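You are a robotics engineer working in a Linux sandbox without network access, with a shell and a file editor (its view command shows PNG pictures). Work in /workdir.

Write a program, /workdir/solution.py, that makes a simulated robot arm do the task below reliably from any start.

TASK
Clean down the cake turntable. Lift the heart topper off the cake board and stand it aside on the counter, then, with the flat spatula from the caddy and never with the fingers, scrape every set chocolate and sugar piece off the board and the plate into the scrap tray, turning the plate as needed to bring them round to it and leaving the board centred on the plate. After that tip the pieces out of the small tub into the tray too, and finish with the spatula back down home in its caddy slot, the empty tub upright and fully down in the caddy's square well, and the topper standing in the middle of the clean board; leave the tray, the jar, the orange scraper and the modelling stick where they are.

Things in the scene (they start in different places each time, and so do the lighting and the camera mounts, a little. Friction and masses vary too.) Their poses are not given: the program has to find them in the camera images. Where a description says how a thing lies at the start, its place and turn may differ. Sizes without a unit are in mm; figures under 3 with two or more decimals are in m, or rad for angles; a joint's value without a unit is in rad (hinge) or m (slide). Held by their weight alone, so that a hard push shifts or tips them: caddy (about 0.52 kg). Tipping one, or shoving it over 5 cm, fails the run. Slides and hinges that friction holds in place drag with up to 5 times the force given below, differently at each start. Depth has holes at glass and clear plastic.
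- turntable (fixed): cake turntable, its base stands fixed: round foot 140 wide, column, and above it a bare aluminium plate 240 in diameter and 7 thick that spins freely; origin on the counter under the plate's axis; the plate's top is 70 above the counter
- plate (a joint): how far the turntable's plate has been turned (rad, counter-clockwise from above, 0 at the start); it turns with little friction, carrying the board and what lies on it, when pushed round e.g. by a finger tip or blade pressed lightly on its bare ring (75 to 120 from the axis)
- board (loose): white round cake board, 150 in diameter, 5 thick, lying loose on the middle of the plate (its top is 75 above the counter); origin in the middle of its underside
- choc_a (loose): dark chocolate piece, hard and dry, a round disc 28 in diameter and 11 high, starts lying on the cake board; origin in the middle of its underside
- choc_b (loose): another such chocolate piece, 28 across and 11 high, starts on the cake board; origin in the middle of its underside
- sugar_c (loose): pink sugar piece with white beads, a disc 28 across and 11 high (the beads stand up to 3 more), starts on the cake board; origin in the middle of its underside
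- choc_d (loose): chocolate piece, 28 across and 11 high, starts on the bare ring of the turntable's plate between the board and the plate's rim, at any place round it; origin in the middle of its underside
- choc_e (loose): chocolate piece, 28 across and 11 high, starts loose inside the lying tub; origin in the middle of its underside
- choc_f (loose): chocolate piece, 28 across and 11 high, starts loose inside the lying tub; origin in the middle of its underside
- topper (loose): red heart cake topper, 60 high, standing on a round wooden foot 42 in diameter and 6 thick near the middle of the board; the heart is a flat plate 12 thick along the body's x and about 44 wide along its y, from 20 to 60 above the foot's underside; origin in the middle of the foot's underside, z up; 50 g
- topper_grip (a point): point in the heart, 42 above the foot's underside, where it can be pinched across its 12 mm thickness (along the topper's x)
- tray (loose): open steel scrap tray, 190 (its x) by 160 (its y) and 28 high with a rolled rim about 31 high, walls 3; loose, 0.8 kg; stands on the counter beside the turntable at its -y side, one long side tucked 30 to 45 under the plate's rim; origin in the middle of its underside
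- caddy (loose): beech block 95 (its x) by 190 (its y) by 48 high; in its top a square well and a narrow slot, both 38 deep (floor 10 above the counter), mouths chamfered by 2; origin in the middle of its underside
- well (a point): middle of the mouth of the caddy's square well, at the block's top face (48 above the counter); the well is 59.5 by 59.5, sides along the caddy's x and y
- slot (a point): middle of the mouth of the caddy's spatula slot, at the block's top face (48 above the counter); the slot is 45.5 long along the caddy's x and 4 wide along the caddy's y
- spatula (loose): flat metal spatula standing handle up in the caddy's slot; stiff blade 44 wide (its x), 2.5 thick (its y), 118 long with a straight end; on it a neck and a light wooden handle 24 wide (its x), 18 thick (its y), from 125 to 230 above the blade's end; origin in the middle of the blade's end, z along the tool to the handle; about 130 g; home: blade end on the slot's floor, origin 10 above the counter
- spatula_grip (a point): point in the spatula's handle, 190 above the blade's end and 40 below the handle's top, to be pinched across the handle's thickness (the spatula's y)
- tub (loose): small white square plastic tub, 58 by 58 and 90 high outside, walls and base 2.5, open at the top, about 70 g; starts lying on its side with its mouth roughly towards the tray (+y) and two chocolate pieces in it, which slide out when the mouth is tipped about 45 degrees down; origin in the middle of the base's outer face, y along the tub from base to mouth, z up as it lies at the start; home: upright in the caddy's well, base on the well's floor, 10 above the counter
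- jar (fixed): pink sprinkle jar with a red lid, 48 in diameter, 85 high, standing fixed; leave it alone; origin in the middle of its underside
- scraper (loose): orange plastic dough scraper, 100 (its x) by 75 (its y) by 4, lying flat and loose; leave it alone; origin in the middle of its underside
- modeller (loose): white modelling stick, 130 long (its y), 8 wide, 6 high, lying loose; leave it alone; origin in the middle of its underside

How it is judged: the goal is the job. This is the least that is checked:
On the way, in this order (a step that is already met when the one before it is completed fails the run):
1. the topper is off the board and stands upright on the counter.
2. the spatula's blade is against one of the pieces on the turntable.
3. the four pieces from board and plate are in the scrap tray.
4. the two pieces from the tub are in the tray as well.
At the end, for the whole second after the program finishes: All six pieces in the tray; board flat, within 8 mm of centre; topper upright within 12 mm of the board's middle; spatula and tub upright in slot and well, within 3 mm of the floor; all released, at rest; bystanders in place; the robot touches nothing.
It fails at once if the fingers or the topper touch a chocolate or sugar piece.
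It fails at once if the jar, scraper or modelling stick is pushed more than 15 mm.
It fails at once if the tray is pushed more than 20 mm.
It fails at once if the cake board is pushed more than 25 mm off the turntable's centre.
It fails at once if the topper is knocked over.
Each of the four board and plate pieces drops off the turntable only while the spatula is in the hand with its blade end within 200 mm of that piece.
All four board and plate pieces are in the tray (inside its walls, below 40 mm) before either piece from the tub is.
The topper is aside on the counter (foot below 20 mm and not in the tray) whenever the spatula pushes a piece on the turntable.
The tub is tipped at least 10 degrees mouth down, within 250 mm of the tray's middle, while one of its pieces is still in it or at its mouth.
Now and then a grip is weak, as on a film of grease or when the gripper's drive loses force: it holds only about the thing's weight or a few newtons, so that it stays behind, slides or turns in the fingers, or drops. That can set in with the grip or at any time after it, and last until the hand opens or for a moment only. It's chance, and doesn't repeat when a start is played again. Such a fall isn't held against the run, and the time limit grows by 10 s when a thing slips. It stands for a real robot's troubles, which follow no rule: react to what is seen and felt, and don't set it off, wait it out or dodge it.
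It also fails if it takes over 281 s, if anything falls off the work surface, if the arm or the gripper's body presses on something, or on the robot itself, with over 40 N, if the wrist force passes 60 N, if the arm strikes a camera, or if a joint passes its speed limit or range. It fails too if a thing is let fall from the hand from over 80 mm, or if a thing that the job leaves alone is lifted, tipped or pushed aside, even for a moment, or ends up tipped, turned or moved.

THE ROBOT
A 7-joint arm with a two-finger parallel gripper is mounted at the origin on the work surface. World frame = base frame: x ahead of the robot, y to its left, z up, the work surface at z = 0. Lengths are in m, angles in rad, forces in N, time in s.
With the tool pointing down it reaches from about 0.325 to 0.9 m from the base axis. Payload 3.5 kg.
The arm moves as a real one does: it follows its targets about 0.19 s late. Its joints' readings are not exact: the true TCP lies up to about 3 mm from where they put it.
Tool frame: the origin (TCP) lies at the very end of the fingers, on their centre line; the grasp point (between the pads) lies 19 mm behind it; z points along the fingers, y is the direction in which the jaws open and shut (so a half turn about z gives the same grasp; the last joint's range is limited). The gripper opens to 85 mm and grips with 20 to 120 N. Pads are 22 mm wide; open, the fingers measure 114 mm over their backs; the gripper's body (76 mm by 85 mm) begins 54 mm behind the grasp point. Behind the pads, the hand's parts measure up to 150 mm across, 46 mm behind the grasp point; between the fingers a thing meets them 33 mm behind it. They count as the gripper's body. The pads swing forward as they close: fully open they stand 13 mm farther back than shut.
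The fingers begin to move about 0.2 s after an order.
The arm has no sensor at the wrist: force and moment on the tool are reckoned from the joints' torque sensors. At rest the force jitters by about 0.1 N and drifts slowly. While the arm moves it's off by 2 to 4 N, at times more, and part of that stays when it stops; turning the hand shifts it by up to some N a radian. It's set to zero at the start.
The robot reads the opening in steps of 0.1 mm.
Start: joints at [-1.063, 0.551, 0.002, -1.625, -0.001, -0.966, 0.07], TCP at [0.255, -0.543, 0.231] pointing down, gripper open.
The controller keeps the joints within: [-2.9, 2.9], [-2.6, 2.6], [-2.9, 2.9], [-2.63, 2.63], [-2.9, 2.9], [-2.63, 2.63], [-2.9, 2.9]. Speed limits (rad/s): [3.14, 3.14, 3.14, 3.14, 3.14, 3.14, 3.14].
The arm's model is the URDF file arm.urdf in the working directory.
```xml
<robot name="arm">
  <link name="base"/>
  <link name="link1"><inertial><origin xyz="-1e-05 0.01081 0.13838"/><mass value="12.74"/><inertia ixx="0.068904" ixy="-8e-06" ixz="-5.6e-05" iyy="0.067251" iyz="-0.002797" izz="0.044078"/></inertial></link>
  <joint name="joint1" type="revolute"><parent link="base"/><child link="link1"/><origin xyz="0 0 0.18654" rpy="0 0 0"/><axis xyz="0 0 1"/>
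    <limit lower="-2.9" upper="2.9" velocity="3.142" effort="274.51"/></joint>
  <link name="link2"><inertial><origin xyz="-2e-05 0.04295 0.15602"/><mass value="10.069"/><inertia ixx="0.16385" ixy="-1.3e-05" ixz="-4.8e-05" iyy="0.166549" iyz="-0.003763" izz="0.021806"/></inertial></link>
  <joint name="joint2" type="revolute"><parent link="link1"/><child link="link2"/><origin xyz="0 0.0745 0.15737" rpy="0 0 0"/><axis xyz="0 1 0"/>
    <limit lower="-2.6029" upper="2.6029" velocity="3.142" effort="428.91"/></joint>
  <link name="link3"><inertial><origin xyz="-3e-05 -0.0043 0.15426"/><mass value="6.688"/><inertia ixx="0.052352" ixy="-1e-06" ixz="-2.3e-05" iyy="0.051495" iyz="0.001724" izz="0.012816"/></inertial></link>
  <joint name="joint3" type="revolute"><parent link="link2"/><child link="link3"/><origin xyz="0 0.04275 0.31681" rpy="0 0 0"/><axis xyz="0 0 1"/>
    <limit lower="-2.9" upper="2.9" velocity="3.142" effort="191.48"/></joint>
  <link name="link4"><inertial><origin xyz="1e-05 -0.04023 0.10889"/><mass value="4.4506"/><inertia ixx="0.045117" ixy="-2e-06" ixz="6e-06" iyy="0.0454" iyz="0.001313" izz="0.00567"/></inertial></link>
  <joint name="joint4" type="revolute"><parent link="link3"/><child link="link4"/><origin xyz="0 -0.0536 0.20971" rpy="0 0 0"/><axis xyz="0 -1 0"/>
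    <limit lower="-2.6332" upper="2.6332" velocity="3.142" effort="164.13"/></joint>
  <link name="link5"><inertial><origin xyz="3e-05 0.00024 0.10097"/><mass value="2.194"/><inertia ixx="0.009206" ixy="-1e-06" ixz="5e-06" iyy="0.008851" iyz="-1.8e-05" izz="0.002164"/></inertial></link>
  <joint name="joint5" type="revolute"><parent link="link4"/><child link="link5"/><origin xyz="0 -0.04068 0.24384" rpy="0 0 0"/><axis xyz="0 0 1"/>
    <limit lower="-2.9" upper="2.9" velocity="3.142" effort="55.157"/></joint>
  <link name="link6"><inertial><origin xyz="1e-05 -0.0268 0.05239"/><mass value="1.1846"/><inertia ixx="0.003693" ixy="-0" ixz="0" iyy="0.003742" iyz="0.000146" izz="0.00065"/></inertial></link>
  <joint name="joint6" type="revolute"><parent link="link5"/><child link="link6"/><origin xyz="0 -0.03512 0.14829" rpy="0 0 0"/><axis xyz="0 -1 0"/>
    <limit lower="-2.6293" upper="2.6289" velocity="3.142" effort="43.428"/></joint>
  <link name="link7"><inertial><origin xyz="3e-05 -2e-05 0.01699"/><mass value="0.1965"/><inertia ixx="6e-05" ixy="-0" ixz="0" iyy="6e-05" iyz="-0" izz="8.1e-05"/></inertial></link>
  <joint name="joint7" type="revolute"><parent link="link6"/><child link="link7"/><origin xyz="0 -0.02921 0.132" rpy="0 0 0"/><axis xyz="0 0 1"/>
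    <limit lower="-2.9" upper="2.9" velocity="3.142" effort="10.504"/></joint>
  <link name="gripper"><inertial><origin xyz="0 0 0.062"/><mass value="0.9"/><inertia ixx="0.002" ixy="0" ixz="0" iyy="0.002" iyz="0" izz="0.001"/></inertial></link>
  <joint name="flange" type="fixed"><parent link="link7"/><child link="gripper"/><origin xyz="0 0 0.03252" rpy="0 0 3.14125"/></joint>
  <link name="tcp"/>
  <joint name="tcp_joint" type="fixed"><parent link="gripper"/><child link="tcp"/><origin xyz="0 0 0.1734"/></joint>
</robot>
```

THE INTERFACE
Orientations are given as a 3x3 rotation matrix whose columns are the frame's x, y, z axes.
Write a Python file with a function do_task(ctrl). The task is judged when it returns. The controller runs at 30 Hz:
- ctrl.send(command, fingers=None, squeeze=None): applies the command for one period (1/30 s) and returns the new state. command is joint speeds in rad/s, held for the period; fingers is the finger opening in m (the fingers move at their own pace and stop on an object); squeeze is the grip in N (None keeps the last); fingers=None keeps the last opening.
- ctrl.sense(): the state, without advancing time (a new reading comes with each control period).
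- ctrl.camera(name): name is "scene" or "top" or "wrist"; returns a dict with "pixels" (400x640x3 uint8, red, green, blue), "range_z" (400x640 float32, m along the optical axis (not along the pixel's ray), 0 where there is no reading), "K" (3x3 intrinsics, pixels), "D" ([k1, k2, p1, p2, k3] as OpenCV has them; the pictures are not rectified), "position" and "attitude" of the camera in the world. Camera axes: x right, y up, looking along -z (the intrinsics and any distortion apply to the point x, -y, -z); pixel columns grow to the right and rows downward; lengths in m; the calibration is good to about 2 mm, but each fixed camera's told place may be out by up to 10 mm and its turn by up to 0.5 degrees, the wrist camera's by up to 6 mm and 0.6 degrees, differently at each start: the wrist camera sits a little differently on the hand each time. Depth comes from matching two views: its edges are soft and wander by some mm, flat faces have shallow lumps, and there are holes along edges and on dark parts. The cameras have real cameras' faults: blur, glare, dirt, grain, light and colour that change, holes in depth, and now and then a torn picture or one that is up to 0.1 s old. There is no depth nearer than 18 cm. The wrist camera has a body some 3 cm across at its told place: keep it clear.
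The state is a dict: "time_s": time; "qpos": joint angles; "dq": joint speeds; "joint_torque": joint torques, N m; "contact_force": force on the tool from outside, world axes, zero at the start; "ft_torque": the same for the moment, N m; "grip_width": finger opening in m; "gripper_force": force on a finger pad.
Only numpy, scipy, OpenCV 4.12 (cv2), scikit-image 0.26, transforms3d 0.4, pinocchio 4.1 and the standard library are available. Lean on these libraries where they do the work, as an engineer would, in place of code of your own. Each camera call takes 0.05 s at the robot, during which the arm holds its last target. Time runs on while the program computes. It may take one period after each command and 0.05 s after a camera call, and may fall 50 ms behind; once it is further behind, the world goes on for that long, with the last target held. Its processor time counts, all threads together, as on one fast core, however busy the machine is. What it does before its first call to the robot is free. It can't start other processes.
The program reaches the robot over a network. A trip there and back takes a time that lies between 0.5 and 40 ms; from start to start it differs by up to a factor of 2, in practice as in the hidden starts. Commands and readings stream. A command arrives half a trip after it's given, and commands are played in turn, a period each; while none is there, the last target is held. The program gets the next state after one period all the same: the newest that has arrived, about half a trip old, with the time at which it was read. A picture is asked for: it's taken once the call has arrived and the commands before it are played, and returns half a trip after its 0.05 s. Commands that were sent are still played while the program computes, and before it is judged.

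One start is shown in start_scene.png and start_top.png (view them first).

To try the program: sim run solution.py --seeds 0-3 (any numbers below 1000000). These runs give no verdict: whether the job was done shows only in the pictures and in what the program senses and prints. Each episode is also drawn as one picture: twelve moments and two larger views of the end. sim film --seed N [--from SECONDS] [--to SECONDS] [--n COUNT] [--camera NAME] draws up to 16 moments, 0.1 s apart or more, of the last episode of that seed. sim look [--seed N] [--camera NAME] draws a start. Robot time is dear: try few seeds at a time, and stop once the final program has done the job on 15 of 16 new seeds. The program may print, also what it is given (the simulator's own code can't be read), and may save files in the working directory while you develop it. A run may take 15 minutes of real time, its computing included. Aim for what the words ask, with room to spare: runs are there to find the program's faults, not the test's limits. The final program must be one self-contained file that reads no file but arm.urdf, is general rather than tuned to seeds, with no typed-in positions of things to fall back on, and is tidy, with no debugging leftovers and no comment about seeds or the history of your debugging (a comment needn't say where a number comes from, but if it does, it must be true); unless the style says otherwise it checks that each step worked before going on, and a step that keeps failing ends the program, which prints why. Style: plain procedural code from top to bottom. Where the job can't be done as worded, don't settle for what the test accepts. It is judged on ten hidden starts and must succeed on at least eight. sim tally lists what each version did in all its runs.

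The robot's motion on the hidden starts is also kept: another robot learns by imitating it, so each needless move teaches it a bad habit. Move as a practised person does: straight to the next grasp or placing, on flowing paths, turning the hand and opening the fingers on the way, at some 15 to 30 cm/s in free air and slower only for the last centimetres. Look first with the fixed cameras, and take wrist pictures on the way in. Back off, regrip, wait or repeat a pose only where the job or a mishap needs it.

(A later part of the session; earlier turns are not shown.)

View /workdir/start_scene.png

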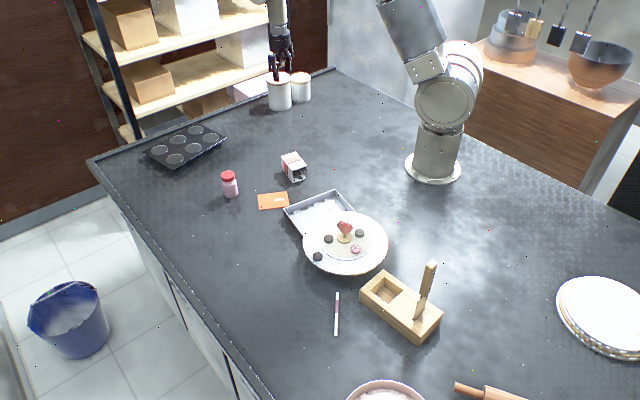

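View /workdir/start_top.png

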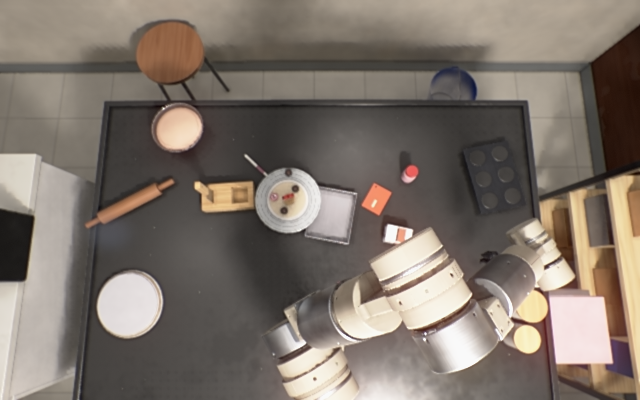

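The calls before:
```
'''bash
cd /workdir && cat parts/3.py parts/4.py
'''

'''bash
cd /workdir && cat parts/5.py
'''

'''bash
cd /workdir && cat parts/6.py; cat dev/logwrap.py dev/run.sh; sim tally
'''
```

```text

# ---------------------------------------------------------------- pictures

def pixel_rays(picture, pixels):
    """Rays of unit depth through pixels, in the camera's frame."""
    flat = cv2.undistortPoints(np.asarray(pixels, np.float32).reshape(-1, 1, 2),
                               picture["K"], picture["D"]).reshape(-1, 2)
    return np.c_[flat[:, 0], -flat[:, 1], -np.ones(len(flat), np.float32)]


def project(picture, camera, points):
    """Pixels at which a camera at a pose sees points."""
    seen = apply(np.linalg.inv(camera), points).reshape(-1, 3) * [1, -1, -1]
    pixels = cv2.projectPoints(seen, np.zeros(3), np.zeros(3), picture["K"], picture["D"])[0]
    return pixels.reshape(*points.shape[:-1], 2)


def camera_points(name, picture):
    """The depth picture as points in the camera's frame."""
    depth = picture["range_z"]
    if name not in arm.rays:
        rows, columns = np.indices(depth.shape)
        arm.rays[name] = pixel_rays(picture, np.dstack([columns, rows])).reshape(*depth.shape, 3)
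    return arm.rays[name] * depth[..., None]


def camera_pose(position, attitude):
    return frame(position, attitude[:, 0], attitude[:, 2])


def counter_plane(picture, points, camera, band):
    """The counter's slopes along x and y and its height under the camera, as they appear."""
    points = apply(camera, points[::5, ::5][picture["range_z"][::5, ::5] > 0])
    points = points[(abs(points[:, 2]) < band) & (apart(points, (0, 0)) < 1.0)]
    if len(points) < 200:
        raise Mishap("too little of the counter is in view")
    terms = np.c_[points[:, :2] - camera[:2, 3], np.ones(len(points))]
    keep = abs(points[:, 2] - np.median(points[:, 2])) < band / 2
    for _ in range(4):
        plane = np.linalg.lstsq(terms[keep], points[keep, 2], rcond=None)[0]
        error = abs(points[:, 2] - terms @ plane)
        keep = error < 3 * np.median(error[keep])
    return plane


def make_view(picture, points, camera):
    """A picture with its camera's pose and its points in the world (NaN where there is none)."""
    points = apply(camera.astype(np.float32), points)
    points[picture["range_z"] == 0] = np.nan
    return SimpleNamespace(picture=picture, camera=camera, points=points, z=points[..., 2])


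def fixed_view(name):
    """A fixed camera's view, levelled on the counter and shifted to agree with the others."""
    picture = arm.ctrl.camera(name)
    points = camera_points(name, picture)
    camera = camera_pose(picture["position"], picture["attitude"])
    a, b, height = counter_plane(picture, points, camera, 0.04)
    camera[:3, :3] = turn(x=-b, y=a)[:3, :3] @ camera[:3, :3]
    camera[:3, 3] += np.r_[world.camera_shift[name], -height]
    return make_view(picture, points, camera)


def true_tool_pose(picture):
    """Where the tool really was when a wrist picture was taken."""
    told = (camera_pose(picture["position"], picture["attitude"])
            @ np.linalg.inv(camera_pose(CAMERA_PLACE, CAMERA_TURN)))
    return told @ np.linalg.inv(tool_pose(arm.state["qpos"])) @ tool_pose(measured_joints())


def wrist_view():
    """The wrist camera's view, its depth scaled and levelled to put the counter at z = 0."""
    picture = arm.ctrl.camera("wrist")
    points, camera = camera_points("wrist", picture), true_tool_pose(picture) @ arm.mount
    a, b, height = counter_plane(picture, points, camera, 0.012)
    view = make_view(picture, points * np.float32(camera[2, 3] / (camera[2, 3] - height)), camera)
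    view.z -= a * (view.points[..., 0] - camera[0, 3]) + b * (view.points[..., 1] - camera[1, 3])
    return view


def look(path):
    """Follow a path and take a wrist picture as the arm comes to rest."""
    play(path)
    pause(0.12)
    return wrist_view()


def fingertip_pixels(pictures):
    """The fingertips are too near to have depth: find the top right corners of their holes."""
    hole = np.all([picture["range_z"] == 0 for picture in pictures], axis=0)
    hole = cv2.morphologyEx(hole.astype(np.uint8), cv2.MORPH_OPEN, np.ones((3, 3), np.uint8))
    corners = []
    for u, v in project(pictures[0], camera_pose(CAMERA_PLACE, CAMERA_TURN), TIP_CORNERS).astype(int):
        tops = v + 30 - np.argmin(hole[v + 30:v - 40:-1, u - 75:u - 30], axis=0)
        top = int(np.percentile(tops, 70)) + 1
        rights = u - 30 + np.argmin(hole[top + 2:top + 8, u - 30:u + 40], axis=1)
        rights = rights[abs(rights - np.sort(rights)[2]) <= 2]
        corners.append((rights.mean() - 0.5, top - 0.5))
    return corners


def calibrate_wrist_camera():
    """Find how the camera sits on the hand, from the counter's tilt and the open fingertips."""
    pictures = [arm.ctrl.camera("wrist") for _ in range(2)]
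    picture, tool = pictures[0], true_tool_pose(pictures[0])
    told = camera_pose(picture["position"], picture["attitude"])
    a, b, _ = counter_plane(picture, camera_points("wrist", picture), told, 0.015)
    up_in_camera = np.array([-a, -b, 1.0]) @ picture["attitude"]
    rays = pixel_rays(picture, fingertip_pixels(pictures))

    def mount(x):
        return camera_pose(CAMERA_PLACE + x[3:], pin.exp3(x[:3]) @ CAMERA_TURN)

    def errors(x):
        tips = apply(np.linalg.inv(mount(x)), TIP_CORNERS)
        tilt = ((tool @ mount(x))[:3, :3] @ up_in_camera)[:2]
        return np.r_[tilt, (tips[:, :2] / -tips[:, 2:] - rays[:, :2]).ravel(), 0.1 * x[2]]

    x = least_squares(errors, np.zeros(6), method="lm").x
    if abs(x[:3]).max() > 0.02 or abs(x[3:]).max() > 0.009:
        raise Mishap("the fingertips are not where the wrist camera should see them")
    arm.mount = mount(x)


# ---------------------------------------------------------------- finding shapes

def grid(centre, reach, cell):
    """The x and y of the cells of a square round centre."""
    n = round(2 * reach / cell)
    return np.asarray(centre[:2]) - reach + (np.indices((n, n)).transpose(1, 2, 0) + 0.5) * cell


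def height_map(view, centre, reach, cell, ceiling=0.27):
    """Highest point in each cell of a square round centre (NaN where unseen), and the cells."""
    cells = grid(centre, reach, cell)
    n, points = len(cells), view.points[view.z < ceiling]
    i, j = np.round((points[:, :2] - cells[0, 0]) / cell).astype(int).T
    inside = (i >= 0) & (i < n) & (j >= 0) & (j < n)
    heights = np.full(n * n, -1.0, np.float32)
    np.maximum.at(heights, (i * n + j)[inside], points[inside, 2])
    heights = heights.reshape(n, n)
    heights = np.where(heights > -1, heights, cv2.dilate(heights, np.ones((2, 2), np.uint8)))
    heights[heights == -1] = np.nan
    return heights, cells


def best_match(on, cells, outline, allowed, rim=False):
    """Place at which an outline (filled, or its rim) best fits the cells that are on; and score."""
    cell = cells[1, 0, 0] - cells[0, 0, 0]
    n = int((np.hypot(*outline[:2]) + 0.016) / cell)
    patch = np.mgrid[-n:n + 1, -n:n + 1].transpose(1, 2, 0) * cell
    best = (np.r_[cells[0, 0], 0.0], -np.inf)
    for yaw in [0.0] if outline[2] else np.arange(0, np.pi, np.pi / 18):
        distance = outside(patch, (0, 0, yaw), outline)
        inner = abs(distance) < 0.005 if rim else distance < 0
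        band = (distance > 0.005) & (distance < 0.016)
        if rim:
            band |= (distance < -0.008) & (distance > -0.02)
        kernel = (inner / inner.sum() - band / band.sum()).astype(np.float32)
        score = cv2.filter2D(on.astype(np.float32), -1, kernel, borderType=cv2.BORDER_CONSTANT)
        score = np.where(allowed, score, -np.inf)
        at = np.unravel_index(score.argmax(), score.shape)
        if score[at] > best[1]:
            best = (np.r_[cells[at], yaw], score[at])
    return best


def match_near(view, guess, outline, top, band, reach):
    """Rough place of a flat top face within reach of a guess; and how well it matches."""
    heights, cells = height_map(view, guess, np.hypot(*outline[:2]) + reach + 0.02, 0.004)
    return best_match(abs(heights - top) < band, cells, outline, apart(cells, guess) < reach)


def fit_outline(points, place, outline):
    """Refine a place to put points on the outline; also the share of the points that agree."""
    points, x = points.astype(float), np.r_[place, 0.0]  # x[3] is how far inside it they lie
    for tolerance in (0.004, 0.001):
        x = least_squares(lambda x: np.r_[outside(points, x, outline) + x[3],
                                          0.5 * (x[3] - 0.001), 1e-3 * (x[2] - place[2])],
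                          x, loss="cauchy", f_scale=tolerance, x_scale=[1, 1, 15, 1],
                          max_nfev=12).x
    return x[:3], np.mean(abs(outside(points, x, outline) + x[3]) < 0.002)


def measure(view, guess, outline, top, band=0.004):
    """Exact place of a flat top face that lies near a guess, or None if it isn't there."""
    place, score = match_near(view, guess, outline, top, band, 0.03)
    face = abs(view.z - top) < band
    face[face] = outside(view.points[face], place, outline) < 0.015
    face = cv2.morphologyEx(face.astype(np.uint8), cv2.MORPH_CLOSE, np.ones((3, 3), np.uint8))
    contours = cv2.findContours(face, cv2.RETR_EXTERNAL, cv2.CHAIN_APPROX_NONE)[0]
    pixels = np.vstack([np.zeros((0, 2), int)] + [c[:, 0] for c in contours if len(c) > 40])
    edge = view.points[pixels[:, 1], pixels[:, 0]]
    edge = edge[abs(outside(edge, place, outline)) < 0.012]
    if score < 0.25 or len(edge) < 60:
        return None
    place, agreement = fit_outline(edge, place, outline)
    return place if agreement > 0.4 else None


def discs(on, off, cells):
    """Centres of the piece-sized discs among the cells that are on."""
    n = round(PIECE_RADIUS / (cells[1, 0, 0] - cells[0, 0, 0]))
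    disc = (np.hypot(*np.mgrid[-n:n + 1, -n:n + 1]) < n).astype(np.float32)
    evidence, centres = (on - 0.5 * off).astype(np.float32), []
    while True:
        score = cv2.filter2D(evidence, -1, disc / disc.sum(), borderType=cv2.BORDER_CONSTANT)
        if score.max() < 0.3:
            return centres
        centres.append(cells[np.unravel_index(score.argmax(), score.shape)])
        evidence[apart(cells, centres[-1]) < PIECE_RADIUS + 0.003] = -0.5


def top_face(points):
    """Frame (z out of it, y along it) and size of the top flat face of a cluster of points."""
    triples = points[np.random.default_rng(0).integers(len(points), size=(150, 3))]
    normals = np.cross(triples[:, 1] - triples[:, 0], triples[:, 2] - triples[:, 0])
    normals /= np.linalg.norm(normals, axis=1, keepdims=True) + 1e-12
    flat = abs(points @ normals.T - (triples[:, 0] * normals).sum(axis=1)) < 0.0012
    face = points[flat[:, np.argmax(flat.sum(axis=0) * (abs(normals[:, 2]) > 0.5))]]
    for _ in range(2):
        normal = np.linalg.eigh(np.cov(face.T))[1][:, 0]
        normal *= np.sign(normal[2])
        level = points @ normal
        face = points[abs(level - np.percentile(level, 90)) < 0.003]
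    across = np.cross([0.0, 1.0, 0.0], normal)
    plane = frame(face.mean(axis=0), across / np.linalg.norm(across), normal)
    centre, size, angle = cv2.minAreaRect(
        (1e3 * apply(np.linalg.inv(plane), face)[:, :2]).astype(np.float32))
    yaw = np.radians(angle) + (np.pi / 2 if size[0] > size[1] else 0)
    return plane @ standing(np.array(centre) / 1e3, 0.0, yaw), np.sort(size) / 1e3


def floor_under(points):
    """Height of what a thing would come to rest on at each of the points."""
    floor = np.where(outside(points, world.tray, TRAY) < 0, TRAY_FLOOR, 0.0)
    for place, outline, top in ((world.caddy, CADDY, CADDY_TOP), (world.plate, PLATE, PLATE_TOP),
                                (world.board, BOARD, BOARD_TOP)):
        floor = np.where(outside(points, place, outline) < 0, top, floor)
    for home, reach in ((spatula_home(), 0.004), (tub_home(0), 0.01)):
        floor = np.where(apart(points, home[:2, 3]) < reach, CADDY_FLOOR, floor)
    return floor


def strays(view, near, margin):
    """Clusters of points and their colours, largest first, that stand more than margin above
    everything known."""
    heights, cells = height_map(view, near, 0.3, 0.003)
    known = np.where(abs(outside(cells, world.tray, TRAY)) < 0.008, TRAY_TOP, floor_under(cells))
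    for name, (place, outline, top) in [*world.obstacles.items(), ("column", ARM_COLUMN)]:
        if name != "tray":
            near_it = outside(cells, place, outline) < (0.005 if name == "turntable" else 0.008)
            known = np.where(near_it, np.maximum(known, min(top, BOARD_TOP) if name == "turntable"
                                                 else top), known)
    labels, count = ndimage.label(ndimage.binary_opening(
        ndimage.binary_closing(heights > known + margin, np.ones((2, 2))), np.ones((2, 2))))
    seen = view.z < 0.27
    points, colours = view.points[seen].astype(float), view.picture["pixels"][seen].astype(float)
    i, j = np.clip(np.round((points[:, :2] - cells[0, 0]) / 0.003).astype(int), 0, len(cells) - 1).T
    label = np.where(points[:, 2] > known[i, j] + margin / 2,
                     ndimage.grey_dilation(labels, 3)[i, j], 0)
    sizes = np.bincount(label, minlength=count + 1)
    return [(points[label == k], colours[label == k])
            for k in 1 + np.argsort(-sizes[1:]) if sizes[k] > 150]


def search(name, recognise):
    """Look for a thing from above where it was lost, and round about; recognise takes a view and
    a spot and returns the thing's pose or None."""
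    world.obstacles.pop(name, None)
    near = world.lost[name][:2]
    arm.fingers = PINCH_OPENING if arm.fingers < 0.02 else arm.fingers
    for offset in ((0, 0), (0.16, 0), (-0.16, 0), (0, 0.25), (0, -0.25)):
        spot, pose = near + offset, None
        for _ in range(2):
            reach = np.linalg.norm(spot)
            view = look(go_over(hand_down(spot * np.clip(reach, 0.37, 0.8) / reach, 0.31, 0.0)))
            pose = recognise(view, spot) if pose is None else first_of(recognise(view, spot), pose)
            if pose is None or apart(pose[:2, 3], spot) < 0.12:
                break
            spot = pose[:2, 3]
        if pose is not None:
            return pose
    raise RuntimeError(f"the {name} is nowhere to be found")


def first_of(value, otherwise):
    return otherwise if value is None else value


# ---------------------------------------------------------------- the first look

def counter_map(view):
    """Heights over the whole counter, the cells, and which of them are in reach and unclaimed."""
    heights, cells = height_map(view, (0.4, 0.0), 0.75, 0.005)
    return heights, cells, abs(apart(cells, (0, 0)) - 0.6) < 0.3


def find_on_counter(name, maps, outline, top, band, allowed=True):
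    """Rough place of a thing's flat top, from the map that shows it best."""
    for place, known, _ in world.obstacles.values():
        allowed = allowed & (outside(maps[0][1], place, known) > 0.01)
    found = [best_match(abs(heights - top) < band, cells, outline, in_reach & allowed)
             for heights, cells, in_reach in maps]
    place, score = max(found, key=lambda match: match[1])
    if score < 0.35:
        raise Mishap(f"the {name} is nowhere to be seen")
    return place


def find_tray(view):
    """The tray's place, from its rim beside the plate."""
    heights, cells = height_map(view, world.plate, 0.34, 0.004)
    place, score = best_match((heights > 0.018) & (heights < 0.036), cells, TRAY,
                              abs(apart(cells, world.plate) - 0.165) < 0.03, rim=True)
    rim = view.points[::2, ::2][abs(view.z[::2, ::2] - 0.028) < 0.006]
    rim = rim[(abs(outside(rim, place, TRAY)) < 0.012) & (outside(rim, world.plate, PLATE) > 0.02)]
    if score < 0.2 or len(rim) < 60:
        raise Mishap("the tray is not seen beside the turntable")
    return fit_outline(rim, place, TRAY)[0]


def note_caddy(place):
    world.caddy = place
    note("caddy", place, CADDY, CADDY_TOP)


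def note_spatula_at_home():
    note("spatula", np.r_[spatula_home()[:2, 3], world.caddy[2]], (BLADE_HALF_WIDTH, 0.012, 0.0),
         CADDY_FLOOR + SPATULA_LENGTH)


def note_clutter(heights, cells):
    """Keep clear of whatever else stands on the counter, too."""
    tall = (heights > 0.025) & (apart(cells, (0, 0)) > 0.2)
    for place, outline, _ in world.obstacles.values():
        tall &= outside(cells, place, outline) > 0.035
    labels, count = ndimage.label(ndimage.binary_opening(tall, np.ones((3, 3))))
    for label in range(1, count + 1):
        blob = labels == label
        centre, size, angle = cv2.minAreaRect((1e3 * cells[blob]).astype(np.float32))
        height = np.percentile(heights[blob], 95)
        if height < 0.2:  # anything taller is the arm itself
            note(f"clutter {label}", np.r_[np.array(centre) / 1e3, np.radians(angle)],
                 (size[0] / 2e3 + 0.005, size[1] / 2e3 + 0.005, 0.0), height)


def marks_on_counter(view, cells):
    """Cells in which a fixed view shows something, however flat, against the plain counter."""
    pixels = project(view.picture, view.camera, np.dstack([cells, np.zeros(cells.shape[:2])]))
    pixels = pixels.astype(np.float32)
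    colours = cv2.GaussianBlur(view.picture["pixels"].astype(np.float32), (0, 0), 1.3)
    edges = abs(colours - cv2.medianBlur(view.picture["pixels"], 15)).max(axis=2)
    orange = cv2.remap(colours[..., 0] - colours[..., 2], pixels, None, cv2.INTER_LINEAR)
    return ((cv2.remap(edges, pixels, None, cv2.INTER_LINEAR, borderValue=255) > 14)
            | (orange > np.median(orange) + 25))


def parking_spot(view, marks):
    """A bare spot for the topper near the turntable, out of the way of the other steps."""
    heights, cells = height_map(view, world.plate, PARKING_REACH, 0.005)
    taken = ndimage.binary_opening(heights > 0.003, np.ones((2, 2))) | marks & ~(heights < 0.003)
    room = 0.005 * ndimage.distance_transform_edt(~taken)
    for place, outline, height in world.obstacles.values():
        for_hand = np.interp(height, [0.035, 0.045, 0.09, 0.15], [0.0, 0.035, 0.035, 0.08])
        room = np.minimum(room, outside(cells, place, outline) - for_hand)
    beside_well = abs(local(cells, world.caddy)[1] - WELL_Y)
    cost = (apart(cells, world.plate) + 0.3 * apart(cells, world.caddy)
            + 10 * np.maximum(0.06 - room, 0) + 3 * np.maximum(0.13 - beside_well, 0))
    cost[(room < 0.035) | (abs(apart(cells, (0, 0)) - 0.6) > 0.22)] = np.inf
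    if cost.min() == np.inf:
        raise Mishap("no free spot for the topper is seen on the counter")
    return cells[np.unravel_index(cost.argmin(), cost.shape)]


def look_from_afar():
    """Find things roughly with the fixed cameras; return the counter's map and its marks."""
    world.obstacles, world.camera_shift = {}, {"scene": np.zeros(2), "top": np.zeros(2)}
    scene, top = fixed_view("scene"), fixed_view("top")
    heights, cells, _ = scene_map = counter_map(scene)
    world.plate = find_on_counter("turntable", [scene_map], PLATE, BOARD_TOP, 0.015)
    offset = (world.plate - match_near(top, world.plate, PLATE, BOARD_TOP, 0.015, 0.04)[0])[:2]
    world.camera_shift["top"] += offset
    top.points[..., :2] += offset
    top.camera[:2, 3] += offset
    note("turntable", world.plate, PLATE, BOARD_TOP + PIECE_HEIGHT)
    tall = heights > 0.15
    caddy = find_on_counter("caddy", [scene_map], CADDY, CADDY_TOP, 0.012,
                            ndimage.maximum_filter(tall, 33))
    handle = cells[tall & (outside(cells, caddy, CADDY) < 0.03)]
    note_caddy(caddy + (0, 0, 0 if local(handle, caddy)[1].sum() > 0 else np.pi))
    note_spatula_at_home()
    maps = [scene_map, counter_map(top)]
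    note("tub", find_on_counter("tub", maps, TUB_SIDE, TUB_WIDTH, 0.01), TUB_SIDE, TUB_WIDTH)
    note("jar", find_on_counter("jar", maps, JAR, JAR_TOP, 0.012), JAR, JAR_TOP)
    round_plate = grid(world.plate, PARKING_REACH, 0.005)
    return heights, cells, marks_on_counter(scene, round_plate) | marks_on_counter(top, round_plate)


def survey():
    """Find everything from afar, then measure the turntable and tray from above the topper."""
    heights, cells, marks = look_from_afar()
    view = look(plan(arm.q, [(hand_down(world.plate[:2] - (0.02, 0.0), 0.27, 0.0), FAST)]))
    plate = measure(view, world.plate, PLATE, (PLATE_TOP + BOARD_TOP) / 2, 0.007)
    world.board = measure(view, world.plate, BOARD, BOARD_TOP + 0.0055, 0.008)
    if plate is None or world.board is None:
        raise Mishap("the turntable with its board is not seen from above")
    correction, world.plate = (plate - world.plate)[:2], plate
    for rough in [*world.camera_shift.values(), world.caddy,
                  *(place for place, _, _ in world.obstacles.values())]:
        rough[:2] += correction
    world.tray = find_tray(view)
    note("tray", world.tray, TRAY, TRAY_TOP)
    note_clutter(heights, cells + correction)
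    world.parking = parking_spot(view, marks)
    world.topper = find_heart(view, world.board, BOARD_TOP)
    if world.topper is None:
        raise Mishap("the topper is not seen on the board")
    update_pieces(view)
    world.pieces = [piece for piece in world.pieces if apart(piece, world.topper[:2, 3]) > 0.024]


# ---------------------------------------------------------------- the topper

def find_heart(view, guess, floor):
    """Pose of the topper if it stands upright on a floor near a guess, else None."""
    points = view.points[abs(view.z - floor - 0.057) < 0.009]
    points = points[apart(points, guess) < 0.05]
    if len(points) < 80 or np.percentile(points[:, 2], 90) < floor + 0.055:
        return None
    yaw = bearing(np.linalg.eigh(np.cov(points[:, :2].T))[1][:, 0])
    low, high = np.percentile(local(points, (0, 0, yaw)), [3, 97], axis=1)
    if not (high[0] - low[0] < 0.02 and 0.028 < high[1] - low[1] < 0.052):
        return None
    x, y = (low + high) / 2
    return standing(x * heading(yaw) + y * heading(yaw + np.pi / 2), floor, yaw)


def recognise_topper(view, near):
    """Pose of the topper, standing or lying on its heart's face, anywhere in a view; or None."""
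    for points, colours in strays(view, near, 0.006):
        red = (colours[:, 0] - colours[:, 1] > 0.2 * colours[:, 0]) & (
            colours[:, 1] - colours[:, 2] < 0.1 * colours[:, 0])
        if red.sum() < 100 or np.ptp(points[:, :2], axis=0).max() > 0.085:
            continue
        heart = np.median(points[red], axis=0)
        floor, top = float(floor_under(heart)), np.percentile(points[:, 2], 98)
        if top > floor + 0.05:
            return find_heart(view, heart, floor)
        if top > floor + 0.032:  # the rim of the foot stands highest
            rim = points[points[:, 2] > floor + 0.034]
            across = np.linalg.eigh(np.cov(rim[:, :2].T))[1][:, 1]
            ahead = np.array([-across[1], across[0]])
            ahead *= np.sign(ahead @ (heart - rim.mean(axis=0))[:2])
            axis, face = np.r_[0.968 * ahead, -0.25], np.r_[0.25 * ahead, 0.968]
            sideways = across * (across @ (points[red].mean(axis=0) - rim.mean(axis=0))[:2])
            foot = rim[:, :2].mean(axis=0) + sideways - 0.007 * ahead
            return frame(np.r_[foot, floor + 0.0203], face, axis)
    return None


def pick_up_fallen(name, pose, grasps, width, opening, goals):
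    """Pick a lying thing with the grasp that makes it cheapest to bring it to one of its goals."""
    for k, piece in enumerate(world.pieces):
        note(f"piece {k}", np.r_[piece, 0.0], PIECE, floor_under(piece) + PIECE_HEIGHT)
    note("turntable", world.plate, PLATE, BOARD_TOP if apart(pose[:2, 3], world.plate) > 0.2
         else PLATE_TOP)
    tray = world.obstacles.pop("tray")
    for k, wall in enumerate(((0.093, 0), (-0.093, 0), (0, 0.078), (0, -0.078))):
        centre = standing(world.tray, 0, world.tray[2]) @ shift(*wall)
        note(f"wall {k}", np.r_[centre[:2, 3], world.tray[2]],
             (0.004, 0.08, 0.0) if wall[0] else (0.095, 0.004, 0.0), TRAY_TOP)
    try:
        options = []
        for grasp in grasps:
            path, price = plan_pick(pose @ grasp, opening)
            if price < np.inf and gap_at(pose @ grasp, hand_balls(width)) > 0:
                options.append((price + plan_carry(path.end, name, grasp, goals, 0.07)[2], grasp))
        price, grasp = min(options, key=lambda option: option[0], default=(np.inf, None))
        if price == np.inf:
            raise RuntimeError(f"the {name} has fallen where the hand can't get at it")
        pick(name, pose, grasp, width, opening, TOOL_GRIP if name == "spatula" else FIRM_GRIP)
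    finally:
        world.obstacles = {key: shape for key, shape in world.obstacles.items()
                           if not key.startswith(("piece", "wall"))} | {"tray": tray}
        note("turntable", world.plate, PLATE, BOARD_TOP + PIECE_HEIGHT * bool(world.pieces))


def topper_goals(xy, floor, yaws):
    return [(standing(xy, floor, yaw), standing(xy, floor + 0.02, yaw)) for yaw in yaws]


def put_topper(goals):
    """Carry the topper over and stand it at one of the goals."""
    path, goal, _ = plan_carry(arm.q, "topper", arm.grasp, goals, 0.065)
    arm.squeeze = LIGHT_GRIP
    if path is None or land(path, goal, 0.035) is None:
        raise Mishap("the topper didn't land where it should")
    world.topper = goal
    note("topper", np.r_[goal[:2, 3], 0.0], TOPPER, goal[2, 3] + TOPPER_HEIGHT)
    release(max(PINCH_OPENING, arm.held_width + 0.018))


def pick_topper():
    """Pinch the topper; one that has fallen over is first stood up again at the parking spot."""
    if "topper" in world.lost:
        world.topper = search("topper", recognise_topper)
    if world.topper[2, 2] < 0.9:
        goals = topper_goals(world.parking, 0.0, np.arange(4) * np.pi / 2)
        grasps = [leaning_grasp((out, 0, 0.045), (1, 0, 0), (0, 0, 1), lean, side)
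                  for out in (0.0, 0.003) for lean in (0.25, 0.45) for side in (1, -1)]
        pick_up_fallen("topper", world.topper, grasps, HEART_WIDTH, WIDE_OPENING, goals)
        put_topper(goals)
        world.lost["topper"] = world.topper[:3, 3]
        world.topper = search("topper", recognise_topper)
        if world.topper[2, 2] < 0.9:
            raise Mishap("the topper fell over again")
    yaw, now = bearing(world.topper[:2, 0]), bearing(held_pose()[:2, 0])
    easy = now + 0.4 * wrap(bearing(world.topper[:2, 3]) - now)
    grasp = hand_down((0, 0), TOPPER_PINCH, easy + wrap(yaw + np.pi / 2 - easy, np.pi) - yaw)
    note("turntable", world.plate, PLATE, BOARD_TOP)  # the fingertips stay well above the pieces
    try:
        pick("topper", world.topper, grasp, HEART_THICKNESS, PINCH_OPENING, LIGHT_GRIP)
    finally:
        note("turntable", world.plate, PLATE, BOARD_TOP + PIECE_HEIGHT * bool(world.pieces))


def move_topper(xy, floor):
    """Stand the topper on a floor at xy."""
    if arm.held and apart(held_pose()[:2, 3], world.topper[:2, 3]) < 0.004:
        land(plan(arm.q, []), world.topper, 0.1)  # the grip failed in lifting: take a fresh one
        world.lost["topper"] = world.topper[:3, 3]
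        release(PINCH_OPENING)
        move((raised(held_pose(), 0.06), MEDIUM))
    if not arm.held:
        pick_topper()
    yaw = bearing(held_pose()[:2, 0])
    put_topper(topper_goals(xy, floor, [yaw] if arm.grasp[2, 2] < -0.9 else yaw + np.arange(4) * 1.6))


def stand_topper_aside():
    move_topper(world.parking, 0.0)


def put_topper_back():
    """Stand the topper in the middle of the board, withdraw, and see that it stands there."""
    move_topper(world.board, BOARD_TOP)
    hand = held_pose()
    view = look(plan(arm.q, [(raised(hand, 0.06), MEDIUM), (raised(hand, 0.14), BRISK)]))
    topper = find_heart(view, world.board, BOARD_TOP)
    if topper is None or apart(topper[:2, 3], world.board) > 0.007:
        world.lost["topper"] = world.topper[:3, 3]
        raise Mishap("the topper doesn't stand in the middle of the board")
```

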